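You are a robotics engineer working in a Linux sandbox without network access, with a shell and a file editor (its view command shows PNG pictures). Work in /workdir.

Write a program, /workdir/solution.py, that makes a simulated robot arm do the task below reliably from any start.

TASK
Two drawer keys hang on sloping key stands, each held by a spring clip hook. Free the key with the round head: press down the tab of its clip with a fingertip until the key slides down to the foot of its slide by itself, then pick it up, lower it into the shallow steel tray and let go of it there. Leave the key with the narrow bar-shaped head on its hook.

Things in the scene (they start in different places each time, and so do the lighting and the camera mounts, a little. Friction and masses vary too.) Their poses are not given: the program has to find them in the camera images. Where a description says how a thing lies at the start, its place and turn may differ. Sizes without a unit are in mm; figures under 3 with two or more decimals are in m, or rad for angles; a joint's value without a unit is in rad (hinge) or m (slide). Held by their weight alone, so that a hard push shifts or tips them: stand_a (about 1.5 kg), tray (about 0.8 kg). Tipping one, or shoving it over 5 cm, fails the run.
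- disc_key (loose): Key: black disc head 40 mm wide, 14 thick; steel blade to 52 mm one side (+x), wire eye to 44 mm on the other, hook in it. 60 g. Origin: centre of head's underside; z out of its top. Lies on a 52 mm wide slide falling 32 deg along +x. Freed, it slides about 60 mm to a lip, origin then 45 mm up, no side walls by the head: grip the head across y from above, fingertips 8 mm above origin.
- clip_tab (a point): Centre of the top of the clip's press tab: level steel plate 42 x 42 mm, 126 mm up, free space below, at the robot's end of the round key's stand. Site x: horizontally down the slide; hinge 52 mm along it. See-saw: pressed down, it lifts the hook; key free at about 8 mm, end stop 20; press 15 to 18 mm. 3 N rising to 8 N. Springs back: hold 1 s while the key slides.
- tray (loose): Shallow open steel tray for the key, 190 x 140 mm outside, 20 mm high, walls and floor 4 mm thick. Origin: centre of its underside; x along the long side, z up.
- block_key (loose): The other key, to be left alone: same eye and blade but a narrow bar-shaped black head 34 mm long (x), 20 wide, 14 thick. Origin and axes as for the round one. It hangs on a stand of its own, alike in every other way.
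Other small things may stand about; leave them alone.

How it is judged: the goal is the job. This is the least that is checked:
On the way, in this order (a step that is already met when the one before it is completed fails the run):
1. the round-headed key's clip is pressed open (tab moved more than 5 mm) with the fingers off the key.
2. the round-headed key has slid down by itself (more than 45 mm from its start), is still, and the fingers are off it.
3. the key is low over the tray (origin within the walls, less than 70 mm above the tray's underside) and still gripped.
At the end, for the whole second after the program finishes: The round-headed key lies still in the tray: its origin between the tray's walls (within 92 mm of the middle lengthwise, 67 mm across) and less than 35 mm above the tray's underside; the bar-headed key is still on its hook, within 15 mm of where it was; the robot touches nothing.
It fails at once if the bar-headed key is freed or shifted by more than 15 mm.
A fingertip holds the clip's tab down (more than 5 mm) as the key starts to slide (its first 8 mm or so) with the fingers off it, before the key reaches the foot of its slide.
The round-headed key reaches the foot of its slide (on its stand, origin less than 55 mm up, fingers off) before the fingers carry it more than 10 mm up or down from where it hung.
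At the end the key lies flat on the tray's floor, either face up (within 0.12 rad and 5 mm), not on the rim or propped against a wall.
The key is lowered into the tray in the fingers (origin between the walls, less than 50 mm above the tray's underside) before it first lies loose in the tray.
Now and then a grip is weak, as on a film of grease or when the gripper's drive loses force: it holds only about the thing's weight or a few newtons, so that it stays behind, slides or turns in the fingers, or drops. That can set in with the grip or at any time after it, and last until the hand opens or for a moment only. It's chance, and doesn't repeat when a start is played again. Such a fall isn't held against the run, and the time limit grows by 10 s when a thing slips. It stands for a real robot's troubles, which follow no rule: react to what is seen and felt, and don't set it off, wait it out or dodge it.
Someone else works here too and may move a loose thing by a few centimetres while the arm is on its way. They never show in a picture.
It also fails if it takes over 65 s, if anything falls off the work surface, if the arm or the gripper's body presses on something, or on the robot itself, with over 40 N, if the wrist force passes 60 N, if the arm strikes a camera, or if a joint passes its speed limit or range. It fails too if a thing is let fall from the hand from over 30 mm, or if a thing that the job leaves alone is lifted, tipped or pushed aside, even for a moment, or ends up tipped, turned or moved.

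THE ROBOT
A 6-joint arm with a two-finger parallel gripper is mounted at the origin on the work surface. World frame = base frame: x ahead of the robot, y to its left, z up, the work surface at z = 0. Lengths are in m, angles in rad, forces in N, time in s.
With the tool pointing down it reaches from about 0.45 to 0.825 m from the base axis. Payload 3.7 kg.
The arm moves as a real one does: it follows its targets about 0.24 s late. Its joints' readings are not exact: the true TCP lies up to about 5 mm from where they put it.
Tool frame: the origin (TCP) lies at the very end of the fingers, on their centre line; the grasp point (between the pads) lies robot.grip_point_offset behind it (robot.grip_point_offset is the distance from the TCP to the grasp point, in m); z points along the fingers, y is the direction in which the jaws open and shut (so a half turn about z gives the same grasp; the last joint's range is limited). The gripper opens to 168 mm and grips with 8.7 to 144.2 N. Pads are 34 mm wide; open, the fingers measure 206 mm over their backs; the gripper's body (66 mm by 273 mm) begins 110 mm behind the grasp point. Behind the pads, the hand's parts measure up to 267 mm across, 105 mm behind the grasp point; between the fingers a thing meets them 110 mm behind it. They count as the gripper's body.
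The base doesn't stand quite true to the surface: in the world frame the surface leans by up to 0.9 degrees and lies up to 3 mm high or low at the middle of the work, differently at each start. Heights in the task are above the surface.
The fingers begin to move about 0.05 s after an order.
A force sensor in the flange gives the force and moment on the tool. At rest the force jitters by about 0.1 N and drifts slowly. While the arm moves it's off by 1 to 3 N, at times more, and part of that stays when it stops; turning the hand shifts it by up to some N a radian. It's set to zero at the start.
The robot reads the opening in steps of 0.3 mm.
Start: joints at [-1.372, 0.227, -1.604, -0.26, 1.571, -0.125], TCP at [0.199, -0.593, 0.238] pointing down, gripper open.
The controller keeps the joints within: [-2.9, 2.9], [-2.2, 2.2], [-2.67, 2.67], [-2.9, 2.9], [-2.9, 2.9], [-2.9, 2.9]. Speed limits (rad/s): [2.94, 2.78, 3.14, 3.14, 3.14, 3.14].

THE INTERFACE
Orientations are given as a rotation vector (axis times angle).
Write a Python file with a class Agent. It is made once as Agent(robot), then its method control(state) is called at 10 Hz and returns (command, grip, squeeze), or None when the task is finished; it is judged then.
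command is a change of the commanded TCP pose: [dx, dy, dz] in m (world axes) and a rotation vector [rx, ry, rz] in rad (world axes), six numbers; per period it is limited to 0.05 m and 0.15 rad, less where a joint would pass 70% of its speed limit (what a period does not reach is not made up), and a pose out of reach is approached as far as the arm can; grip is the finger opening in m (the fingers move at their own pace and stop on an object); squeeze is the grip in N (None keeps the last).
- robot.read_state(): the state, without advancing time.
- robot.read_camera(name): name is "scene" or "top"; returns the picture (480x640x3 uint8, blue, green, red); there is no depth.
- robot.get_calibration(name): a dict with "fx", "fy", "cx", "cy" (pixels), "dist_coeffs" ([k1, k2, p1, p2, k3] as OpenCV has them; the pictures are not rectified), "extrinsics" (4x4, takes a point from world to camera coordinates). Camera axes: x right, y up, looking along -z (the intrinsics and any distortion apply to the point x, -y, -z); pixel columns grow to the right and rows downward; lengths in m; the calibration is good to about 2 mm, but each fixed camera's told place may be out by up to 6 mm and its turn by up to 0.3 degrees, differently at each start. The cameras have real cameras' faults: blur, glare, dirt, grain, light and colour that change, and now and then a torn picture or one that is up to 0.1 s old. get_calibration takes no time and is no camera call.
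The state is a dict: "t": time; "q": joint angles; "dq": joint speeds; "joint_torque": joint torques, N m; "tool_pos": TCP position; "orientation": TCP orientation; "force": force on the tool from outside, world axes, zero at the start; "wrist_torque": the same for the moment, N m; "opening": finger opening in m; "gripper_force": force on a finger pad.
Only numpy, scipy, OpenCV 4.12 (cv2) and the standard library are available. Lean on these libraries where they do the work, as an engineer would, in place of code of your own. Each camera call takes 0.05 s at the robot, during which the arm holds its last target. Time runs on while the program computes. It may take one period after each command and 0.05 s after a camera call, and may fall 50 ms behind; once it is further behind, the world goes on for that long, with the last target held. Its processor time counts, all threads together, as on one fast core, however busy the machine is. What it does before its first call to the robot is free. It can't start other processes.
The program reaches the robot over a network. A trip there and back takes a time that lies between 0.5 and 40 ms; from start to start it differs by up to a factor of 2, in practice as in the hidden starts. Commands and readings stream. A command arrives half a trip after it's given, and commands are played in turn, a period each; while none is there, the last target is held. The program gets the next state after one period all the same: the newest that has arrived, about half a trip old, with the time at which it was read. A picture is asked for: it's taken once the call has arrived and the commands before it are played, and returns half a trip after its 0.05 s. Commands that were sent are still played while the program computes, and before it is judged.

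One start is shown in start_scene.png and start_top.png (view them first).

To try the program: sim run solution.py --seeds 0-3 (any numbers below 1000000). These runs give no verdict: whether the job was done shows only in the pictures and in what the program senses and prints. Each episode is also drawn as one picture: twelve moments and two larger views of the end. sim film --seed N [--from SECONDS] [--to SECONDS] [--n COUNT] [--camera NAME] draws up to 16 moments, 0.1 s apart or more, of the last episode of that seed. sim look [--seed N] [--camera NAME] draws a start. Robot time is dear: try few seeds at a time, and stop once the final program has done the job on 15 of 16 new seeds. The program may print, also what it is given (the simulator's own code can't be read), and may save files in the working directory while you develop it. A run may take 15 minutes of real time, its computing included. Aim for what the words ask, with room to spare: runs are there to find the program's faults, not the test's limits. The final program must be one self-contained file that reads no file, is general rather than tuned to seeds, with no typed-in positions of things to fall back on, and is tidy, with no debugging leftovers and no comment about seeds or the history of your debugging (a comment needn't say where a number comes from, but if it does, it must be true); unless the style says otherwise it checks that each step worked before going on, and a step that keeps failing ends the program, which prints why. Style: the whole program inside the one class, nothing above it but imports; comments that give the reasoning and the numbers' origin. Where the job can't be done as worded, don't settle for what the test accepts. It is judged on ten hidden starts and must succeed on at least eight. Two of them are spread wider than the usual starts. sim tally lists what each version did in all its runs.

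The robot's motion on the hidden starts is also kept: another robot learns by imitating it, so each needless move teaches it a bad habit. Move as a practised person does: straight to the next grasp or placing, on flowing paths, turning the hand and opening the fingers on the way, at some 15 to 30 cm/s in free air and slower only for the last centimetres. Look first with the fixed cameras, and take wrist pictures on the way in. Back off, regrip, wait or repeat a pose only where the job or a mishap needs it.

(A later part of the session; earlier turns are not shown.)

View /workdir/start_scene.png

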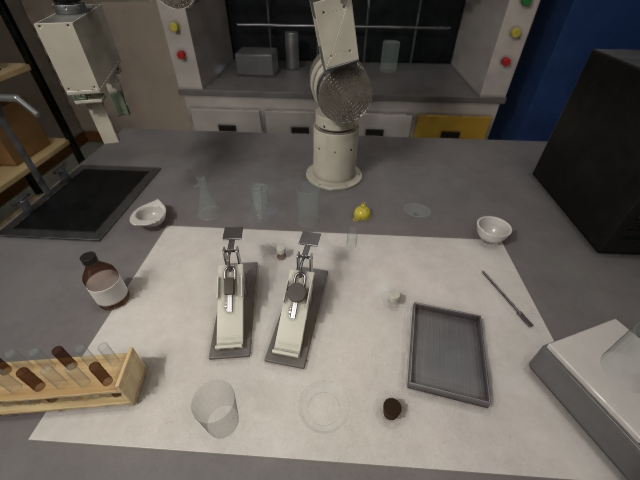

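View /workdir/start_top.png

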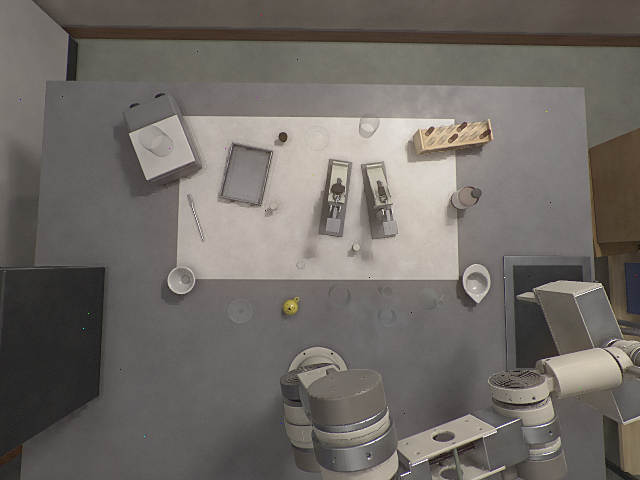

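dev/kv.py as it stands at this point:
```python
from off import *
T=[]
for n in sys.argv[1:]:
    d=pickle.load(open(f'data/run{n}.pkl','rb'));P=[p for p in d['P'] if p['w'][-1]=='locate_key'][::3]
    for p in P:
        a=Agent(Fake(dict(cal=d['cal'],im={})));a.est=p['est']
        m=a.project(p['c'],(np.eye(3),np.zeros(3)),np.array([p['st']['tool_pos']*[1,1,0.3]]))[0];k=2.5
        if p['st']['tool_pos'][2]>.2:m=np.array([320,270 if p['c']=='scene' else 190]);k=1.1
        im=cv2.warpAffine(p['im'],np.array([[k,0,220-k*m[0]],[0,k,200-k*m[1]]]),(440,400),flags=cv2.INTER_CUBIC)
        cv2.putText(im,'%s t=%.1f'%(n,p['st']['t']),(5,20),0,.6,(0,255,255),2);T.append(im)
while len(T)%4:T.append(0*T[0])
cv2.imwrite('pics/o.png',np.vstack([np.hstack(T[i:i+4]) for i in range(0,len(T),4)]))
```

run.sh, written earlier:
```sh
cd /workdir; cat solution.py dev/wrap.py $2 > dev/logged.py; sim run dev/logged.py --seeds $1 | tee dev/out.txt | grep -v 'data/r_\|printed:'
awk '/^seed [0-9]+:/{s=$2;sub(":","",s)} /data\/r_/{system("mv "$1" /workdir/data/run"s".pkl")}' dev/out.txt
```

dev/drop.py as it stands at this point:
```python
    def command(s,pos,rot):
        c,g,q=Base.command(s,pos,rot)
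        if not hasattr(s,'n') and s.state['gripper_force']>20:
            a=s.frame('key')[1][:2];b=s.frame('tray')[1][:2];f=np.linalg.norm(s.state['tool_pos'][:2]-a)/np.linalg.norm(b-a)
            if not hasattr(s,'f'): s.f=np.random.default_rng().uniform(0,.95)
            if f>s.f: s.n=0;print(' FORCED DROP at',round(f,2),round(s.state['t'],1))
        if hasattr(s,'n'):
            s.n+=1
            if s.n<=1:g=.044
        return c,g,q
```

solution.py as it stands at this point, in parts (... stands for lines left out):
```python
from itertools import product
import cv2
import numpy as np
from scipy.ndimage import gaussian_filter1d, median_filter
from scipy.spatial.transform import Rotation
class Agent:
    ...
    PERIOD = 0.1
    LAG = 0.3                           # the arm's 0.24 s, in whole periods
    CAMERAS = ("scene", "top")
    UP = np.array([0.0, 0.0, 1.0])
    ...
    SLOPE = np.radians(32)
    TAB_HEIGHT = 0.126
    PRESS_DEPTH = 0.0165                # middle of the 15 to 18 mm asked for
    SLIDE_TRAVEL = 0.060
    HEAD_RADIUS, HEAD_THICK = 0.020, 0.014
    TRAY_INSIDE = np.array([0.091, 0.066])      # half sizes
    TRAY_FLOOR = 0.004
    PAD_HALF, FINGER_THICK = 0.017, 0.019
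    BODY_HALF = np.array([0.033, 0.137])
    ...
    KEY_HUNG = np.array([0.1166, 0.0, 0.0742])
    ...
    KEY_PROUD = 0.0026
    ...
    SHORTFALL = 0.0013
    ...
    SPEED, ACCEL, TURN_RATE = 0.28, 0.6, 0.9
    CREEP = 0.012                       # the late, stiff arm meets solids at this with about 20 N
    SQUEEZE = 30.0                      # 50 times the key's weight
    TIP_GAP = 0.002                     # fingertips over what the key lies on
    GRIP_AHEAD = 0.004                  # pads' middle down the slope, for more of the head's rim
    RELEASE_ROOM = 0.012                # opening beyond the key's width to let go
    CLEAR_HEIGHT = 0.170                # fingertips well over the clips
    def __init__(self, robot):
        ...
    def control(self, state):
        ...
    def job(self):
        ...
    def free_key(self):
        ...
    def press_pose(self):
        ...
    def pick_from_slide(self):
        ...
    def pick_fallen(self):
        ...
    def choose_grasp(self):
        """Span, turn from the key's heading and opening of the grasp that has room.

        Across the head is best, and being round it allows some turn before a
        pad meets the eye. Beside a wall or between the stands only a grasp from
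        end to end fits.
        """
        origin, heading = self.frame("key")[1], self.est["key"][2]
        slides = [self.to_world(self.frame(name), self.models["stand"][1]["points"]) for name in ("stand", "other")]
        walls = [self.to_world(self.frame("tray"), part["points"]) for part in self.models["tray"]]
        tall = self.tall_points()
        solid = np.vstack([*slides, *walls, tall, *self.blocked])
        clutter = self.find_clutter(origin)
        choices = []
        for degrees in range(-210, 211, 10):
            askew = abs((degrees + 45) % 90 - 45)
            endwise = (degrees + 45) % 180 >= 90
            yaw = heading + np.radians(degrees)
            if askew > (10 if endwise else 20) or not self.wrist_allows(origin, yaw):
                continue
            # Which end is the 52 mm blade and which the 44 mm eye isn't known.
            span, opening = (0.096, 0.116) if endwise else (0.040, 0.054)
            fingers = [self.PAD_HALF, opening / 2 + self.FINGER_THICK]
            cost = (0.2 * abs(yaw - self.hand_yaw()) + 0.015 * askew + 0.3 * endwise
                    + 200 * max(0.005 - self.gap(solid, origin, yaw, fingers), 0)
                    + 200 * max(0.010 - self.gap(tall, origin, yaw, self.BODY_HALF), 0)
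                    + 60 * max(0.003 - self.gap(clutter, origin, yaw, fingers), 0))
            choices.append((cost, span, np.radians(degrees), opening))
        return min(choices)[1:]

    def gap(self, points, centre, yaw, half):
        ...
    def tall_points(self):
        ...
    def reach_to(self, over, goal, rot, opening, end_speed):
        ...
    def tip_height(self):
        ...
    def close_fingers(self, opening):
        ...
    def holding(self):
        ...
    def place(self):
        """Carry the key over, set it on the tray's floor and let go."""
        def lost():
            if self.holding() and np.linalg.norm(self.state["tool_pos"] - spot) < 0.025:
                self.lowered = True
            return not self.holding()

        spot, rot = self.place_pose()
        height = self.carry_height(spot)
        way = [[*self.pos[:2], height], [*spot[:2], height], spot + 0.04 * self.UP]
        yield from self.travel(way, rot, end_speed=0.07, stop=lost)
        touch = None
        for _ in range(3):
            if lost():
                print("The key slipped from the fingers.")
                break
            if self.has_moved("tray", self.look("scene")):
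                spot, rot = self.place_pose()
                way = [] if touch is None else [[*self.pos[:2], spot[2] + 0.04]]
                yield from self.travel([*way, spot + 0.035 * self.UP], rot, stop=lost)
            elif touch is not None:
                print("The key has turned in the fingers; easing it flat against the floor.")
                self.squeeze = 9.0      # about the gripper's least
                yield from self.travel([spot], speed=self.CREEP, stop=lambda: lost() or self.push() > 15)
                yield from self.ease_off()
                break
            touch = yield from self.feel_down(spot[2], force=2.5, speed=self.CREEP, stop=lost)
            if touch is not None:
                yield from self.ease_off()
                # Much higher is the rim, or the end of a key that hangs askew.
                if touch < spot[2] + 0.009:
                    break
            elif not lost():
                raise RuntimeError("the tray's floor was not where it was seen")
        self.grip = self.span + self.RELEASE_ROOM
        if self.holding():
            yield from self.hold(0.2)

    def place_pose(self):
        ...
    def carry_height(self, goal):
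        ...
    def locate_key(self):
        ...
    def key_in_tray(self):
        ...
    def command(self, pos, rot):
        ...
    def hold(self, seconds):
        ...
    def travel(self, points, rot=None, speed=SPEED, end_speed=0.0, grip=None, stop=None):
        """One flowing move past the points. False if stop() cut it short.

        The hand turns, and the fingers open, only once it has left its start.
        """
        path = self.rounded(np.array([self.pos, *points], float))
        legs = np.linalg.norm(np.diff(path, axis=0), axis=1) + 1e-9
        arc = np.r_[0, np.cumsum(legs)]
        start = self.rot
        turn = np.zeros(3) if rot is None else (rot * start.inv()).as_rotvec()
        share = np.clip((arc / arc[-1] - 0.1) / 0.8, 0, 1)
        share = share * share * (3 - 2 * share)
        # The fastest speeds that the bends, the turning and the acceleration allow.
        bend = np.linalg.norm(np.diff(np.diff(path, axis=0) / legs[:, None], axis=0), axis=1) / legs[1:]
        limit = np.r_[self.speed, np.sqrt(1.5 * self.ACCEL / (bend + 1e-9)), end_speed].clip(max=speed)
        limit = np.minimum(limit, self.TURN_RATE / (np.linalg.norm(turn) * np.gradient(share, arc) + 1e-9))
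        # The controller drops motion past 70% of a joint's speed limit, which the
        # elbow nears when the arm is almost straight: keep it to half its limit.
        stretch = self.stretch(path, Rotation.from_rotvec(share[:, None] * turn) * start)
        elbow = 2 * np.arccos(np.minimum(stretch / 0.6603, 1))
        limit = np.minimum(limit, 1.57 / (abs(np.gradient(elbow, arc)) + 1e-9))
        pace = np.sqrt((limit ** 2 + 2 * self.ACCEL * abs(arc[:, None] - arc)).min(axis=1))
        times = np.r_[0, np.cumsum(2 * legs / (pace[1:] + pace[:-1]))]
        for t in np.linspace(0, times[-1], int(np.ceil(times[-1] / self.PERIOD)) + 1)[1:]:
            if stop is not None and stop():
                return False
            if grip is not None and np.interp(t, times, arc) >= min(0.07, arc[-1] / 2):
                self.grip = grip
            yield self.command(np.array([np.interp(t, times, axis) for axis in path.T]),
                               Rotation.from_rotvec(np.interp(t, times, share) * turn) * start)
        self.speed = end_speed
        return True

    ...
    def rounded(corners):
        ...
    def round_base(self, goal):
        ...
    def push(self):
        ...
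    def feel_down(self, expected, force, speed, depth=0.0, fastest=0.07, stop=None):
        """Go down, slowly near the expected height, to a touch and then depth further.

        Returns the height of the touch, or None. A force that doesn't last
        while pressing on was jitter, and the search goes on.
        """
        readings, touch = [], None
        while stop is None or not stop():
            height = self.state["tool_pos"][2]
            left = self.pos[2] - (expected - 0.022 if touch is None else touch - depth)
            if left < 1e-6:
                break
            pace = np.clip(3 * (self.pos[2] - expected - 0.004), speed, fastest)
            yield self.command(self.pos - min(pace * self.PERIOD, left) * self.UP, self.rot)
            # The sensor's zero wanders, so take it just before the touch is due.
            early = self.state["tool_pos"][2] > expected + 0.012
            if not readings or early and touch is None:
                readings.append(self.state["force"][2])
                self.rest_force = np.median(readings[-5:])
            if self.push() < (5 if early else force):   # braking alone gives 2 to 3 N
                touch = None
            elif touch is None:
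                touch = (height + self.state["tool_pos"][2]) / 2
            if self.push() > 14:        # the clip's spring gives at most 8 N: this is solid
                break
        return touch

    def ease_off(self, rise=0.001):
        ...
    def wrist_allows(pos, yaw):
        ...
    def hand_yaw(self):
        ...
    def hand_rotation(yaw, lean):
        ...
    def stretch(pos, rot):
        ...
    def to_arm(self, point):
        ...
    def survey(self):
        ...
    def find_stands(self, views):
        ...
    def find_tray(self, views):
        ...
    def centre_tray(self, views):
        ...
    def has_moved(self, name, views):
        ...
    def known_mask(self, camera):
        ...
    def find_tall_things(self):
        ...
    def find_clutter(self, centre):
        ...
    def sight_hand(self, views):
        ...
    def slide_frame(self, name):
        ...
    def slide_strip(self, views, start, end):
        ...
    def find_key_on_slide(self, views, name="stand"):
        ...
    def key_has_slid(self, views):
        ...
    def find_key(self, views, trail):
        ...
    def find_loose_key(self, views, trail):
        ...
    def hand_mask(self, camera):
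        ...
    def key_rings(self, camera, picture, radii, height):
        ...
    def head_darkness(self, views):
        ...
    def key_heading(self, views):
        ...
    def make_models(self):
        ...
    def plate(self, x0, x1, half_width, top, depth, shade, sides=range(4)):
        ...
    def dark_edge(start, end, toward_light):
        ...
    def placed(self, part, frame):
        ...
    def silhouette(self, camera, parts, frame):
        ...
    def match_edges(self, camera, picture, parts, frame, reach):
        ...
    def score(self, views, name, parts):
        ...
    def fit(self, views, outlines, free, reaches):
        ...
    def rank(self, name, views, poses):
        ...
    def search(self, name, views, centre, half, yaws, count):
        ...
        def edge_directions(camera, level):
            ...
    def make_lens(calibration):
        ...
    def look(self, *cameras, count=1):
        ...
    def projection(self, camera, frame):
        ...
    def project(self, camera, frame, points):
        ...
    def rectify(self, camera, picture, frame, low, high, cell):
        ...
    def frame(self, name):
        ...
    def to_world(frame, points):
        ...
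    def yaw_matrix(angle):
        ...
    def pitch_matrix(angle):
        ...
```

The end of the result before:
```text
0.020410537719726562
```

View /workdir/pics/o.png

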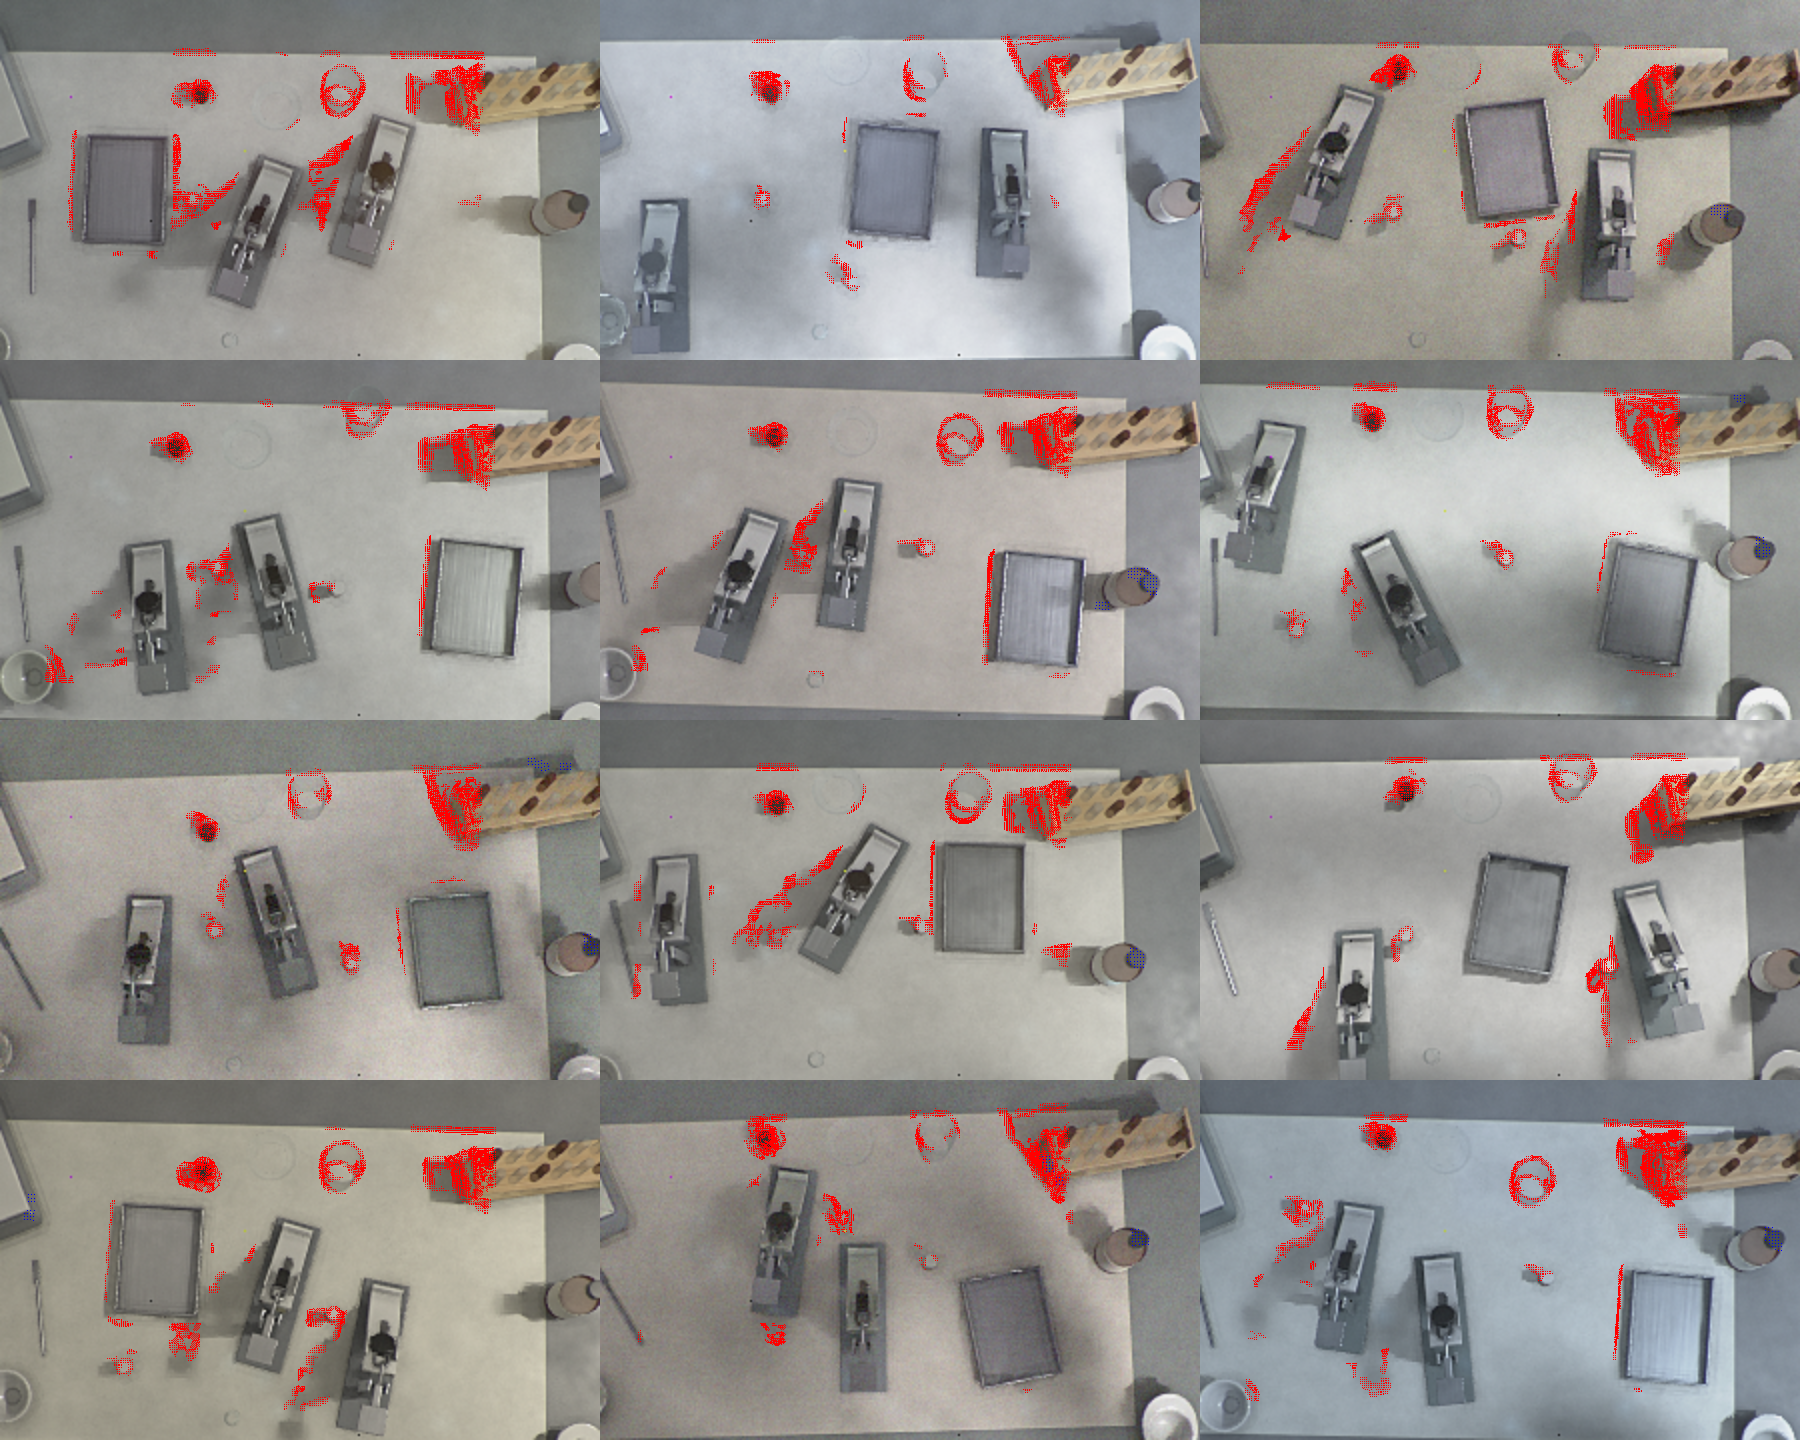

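```bash
cd /workdir; python3 - <<'E'
s=open('solution.py').read()
def sub(a,b,new):
    global s
    i=s.index(a);j=s.index(b,i);s=s[:i]+new+s[j:]
sub('''            fingers = [self.PAD_HALF, opening''','''            choices.append((cost, span''','''            # Each finger's footprint, from open to closed on the key.
            half = [self.PAD_HALF, (opening - span) / 4 + self.FINGER_THICK / 2]
            side = (span / 2 + half[1]) * self.yaw_matrix(yaw)[:, 1]
            solid_gap, clutter_gap = (min(self.gap(points, origin + sign * side, yaw, half) for sign in (-1, 1))
                                      for points in (solid, clutter))
            # Clutter counts for less, as some of it is only shadow.
            cost = (0.2 * abs(yaw - self.hand_yaw()) + 0.015 * askew + 0.3 * endwise
                    + 200 * max(0.005 - solid_gap, 0) + 80 * max(0.003 - clutter_gap, 0)
                    + 200 * max(0.010 - self.gap(tall, origin, yaw, self.BODY_HALF), 0))
''')
sub('''        height = self.carry_height(spot)
''','''        touch = None
        for _''','''        # A key that fell into the tray need only come up a little to be set down properly.
        height = spot[2] + 0.05 if self.key_in_tray() else self.carry_height(spot)
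        way = [[*self.pos[:2], height], [*spot[:2], height], spot + 0.04 * self.UP]
        yield from self.travel(way, rot, end_speed=0.07, stop=lost)
''')
sub('''        share = np.clip((arc''','''        share = share * share''','''        straight = min(0.06, 0.2 * arc[-1])
        share = np.clip((arc - straight) / (arc[-1] - 1.5 * straight), 0, 1)
''')
open('solution.py','w').write(s)
E
cat >> dev/wrap.py <<'E'
    def choose_grasp(s):
        r=Base.choose_grasp(s);print(' grasp',np.round(r,3));return r
E
sed -i 's/uniform(0,.95)/uniform(.1,.4)/' dev/drop.py;  bash dev/run.sh 22-25 dev/drop.py; python3 dev/kv.py 22 23 24 25
```

View /workdir/pics/o.png

```text
seed 22: stopped at 18.84 s: the force at the wrist passed 60 N (18.84 s, 0.42 s of it while the program computed)
  peaks (forces smoothed over 0.04 s; joint_speed as a share of its limit): {'wrist_N': 61.58, 'joint_speed': 0.46}
     touch 0.5
     slide True [(0.82, 0.7)] [0.0638 0.0005 0.    ]
     FORCED DROP at 0.25 11.1
    The key slipped from the fingers.
     loose True 12.0 [(0.74, 0.54), (0.33, 0.27), (0.3, 0.27), (0.3, 0.22)] [0.563 0.047 0.   ] hand [ 0.593 -0.026  0.153] 0.04
     grasp [0.096 1.571 0.116]
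     touch 0.4
seed 23: stopped at 18.05 s: the force at the wrist passed 60 N (18.05 s, 0.41 s of it while the program computed)
  peaks (forces smoothed over 0.04 s; joint_speed as a share of its limit): {'wrist_N': 60.31, 'joint_speed': 0.48}; upsets: ['tray was moved 27 mm at 10.2 s']
     touch 8.4
     slide True [(0.7, 0.83)] [0.0633 0.0014 0.    ]
     FORCED DROP at 0.29 10.1
    The key slipped from the fingers.
    The tray is now seen 27 mm away.
     loose True 11.0 [(0.66, 0.7), (0.38, 0.26), (0.37, 0.11), (0.26, 0.16)] [ 0.689 -0.09  -1.309] hand [0.648 0.063 0.181] 0.19
     grasp [0.04  0.175 0.054]
     touch -0.7
seed 24: ran (60.23 s, 0.85 s of it while the program computed)
  peaks (forces smoothed over 0.04 s; joint_speed as a share of its limit): {'wrist_N': 59.66, 'joint_speed': 0.47}; upsets: ['tray was moved 35 mm at 10.5 s']
     touch 5.9
     slide True [(0.77, 0.58)] [0.0634 0.0016 0.    ]
    The tray is now seen 9 mm away.
     FORCED DROP at 0.18 10.1
    The key slipped from the fingers.
    The tray is now seen 35 mm away.
     loose True 11.0 [(0.67, 0.8), (0.41, 0.21), (0.47, 0.0), (0.35, 0.12)] [ 0.555 -0.093  0.436] hand [0.602 0.024 0.179] -0.17
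     grasp [ 0.096 -1.745  0.116]
     touch 9.4
    The hand met something beside the key.
     loose False 18.4 [(0.39, 0.35), (0.33, 0.33), (0.28, 0.28), (0.47, -0.02)] [ 0.454 -0.169  0.   ] hand [ 0.562 -0.097  0.1  ] -1.31
    The key is not in sight; moving the arm out of both cameras' way.
     loose True 22.1 [(0.85, 0.69), (0.84, 0.69), (0.78, 0.74), (0.73, 0.79)] [ 0.555 -0.093  0.436] hand [ 0.199 -0.592  0.238] -1.31
     grasp [ 0.096 -1.745  0.116]
     touch 9.4
    The hand met something beside the key.
     loose False 30.4 [(0.39, 0.42), (0.32, 0.33), (0.23, 0.23), (0.24, 0.18)] [0.624 0.1   0.   ] hand [ 0.562 -0.097  0.1  ] -1.31
    The key is not in sight; moving the arm out of both cameras' way.
     loose True 34.2 [(0.84, 0.69), (0.84, 0.68), (0.77, 0.74), (0.7, 0.8)] [ 0.555 -0.093  0.436] hand [ 0.199 -0.592  0.238] -1.31
     grasp [ 0.096 -1.745  0.116]
     touch 9.4
    The hand met something beside the key.
     loose False 42.5 [(0.42, 0.4), (0.31, 0.27), (0.26, 0.28), (0.49, -0.06)] [ 0.453 -0.168  0.   ] hand [ 0.562 -0.097  0.1  ] -1.31
    The key is not in sight; moving the arm out of both cameras' way.
     loose True 46.4 [(0.87, 0.69), (0.84, 0.7), (0.77, 0.74), (0.7, 0.8)] [ 0.555 -0.093  0.436] hand [ 0.199 -0.592  0.238] -1.31
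     grasp [ 0.096 -1.745  0.116]
     touch 9.5
    The hand met something beside the key.
     loose False 54.6 [(0.39, 0.41), (0.32, 0.3), (0.26, 0.28), (0.23, 0.24)] [ 0.46  -0.166  0.   ] hand [ 0.562 -0.097  0.1  ] -1.31
    The key is not in sight; moving the arm out of both cameras' way.
     loose True 58.4 [(0.89, 0.69), (0.85, 0.69), (0.79, 0.74), (0.78, 0.74)] [ 0.555 -0.093  0.436] hand [ 0.199 -0.592  0.238] -1.31
    Stopped: the key did not reach the tray in five tries
    hand [-6.9  4.1 -5.9] key [ 0.5551 -0.0931  0.4363] skew 0
seed 25: stopped at 24.17 s: the force at the wrist passed 60 N (24.17 s, 0.48 s of it while the program computed)
  peaks (forces smoothed over 0.04 s; joint_speed as a share of its limit): {'wrist_N': 61.36, 'joint_speed': 0.49}
     touch 2.8
     slide True [(0.79, 0.5)] [0.0637 0.0002 0.    ]
     FORCED DROP at 0.28 11.4
    The key slipped from the fingers.
     loose True 12.3 [(0.78, 0.43), (0.41, 0.31), (0.18, 0.38), (0.36, 0.18)] [ 0.596 -0.103  0.785] hand [ 0.583 -0.127  0.164] -0.17
     grasp [ 0.096 -1.571  0.116]
     touch 25.4
    The hand met something beside the key.
     loose True 17.9 [(0.73, 0.36), (0.72, 0.36), (0.34, 0.3), (0.28, 0.34)] [ 0.596 -0.103  0.785] hand [ 0.6   -0.099  0.1  ] -0.79
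     grasp [ 0.04  -0.349  0.054]
seed 22 drawn, picture: /workdir/pics/film_45_22.png
seed 23 drawn, picture: /workdir/pics/film_45_23.png
seed 24 drawn, picture: /workdir/pics/film_45_24.png
seed 25 drawn, picture: /workdir/pics/film_45_25.png
4 run
Traceback (most recent call last):
  File "/workdir/dev/kv.py", line 4, in <module>
    d=pickle.load(open(f'data/run{n}.pkl','rb'));P=[p for p in d['P'] if p['w'][-1]=='locate_key'][::3]
                  ~~~~^^^^^^^^^^^^^^^^^^^^^^^^^
FileNotFoundError: [Errno 2] No such file or directory: 'data/run23.pkl'
```

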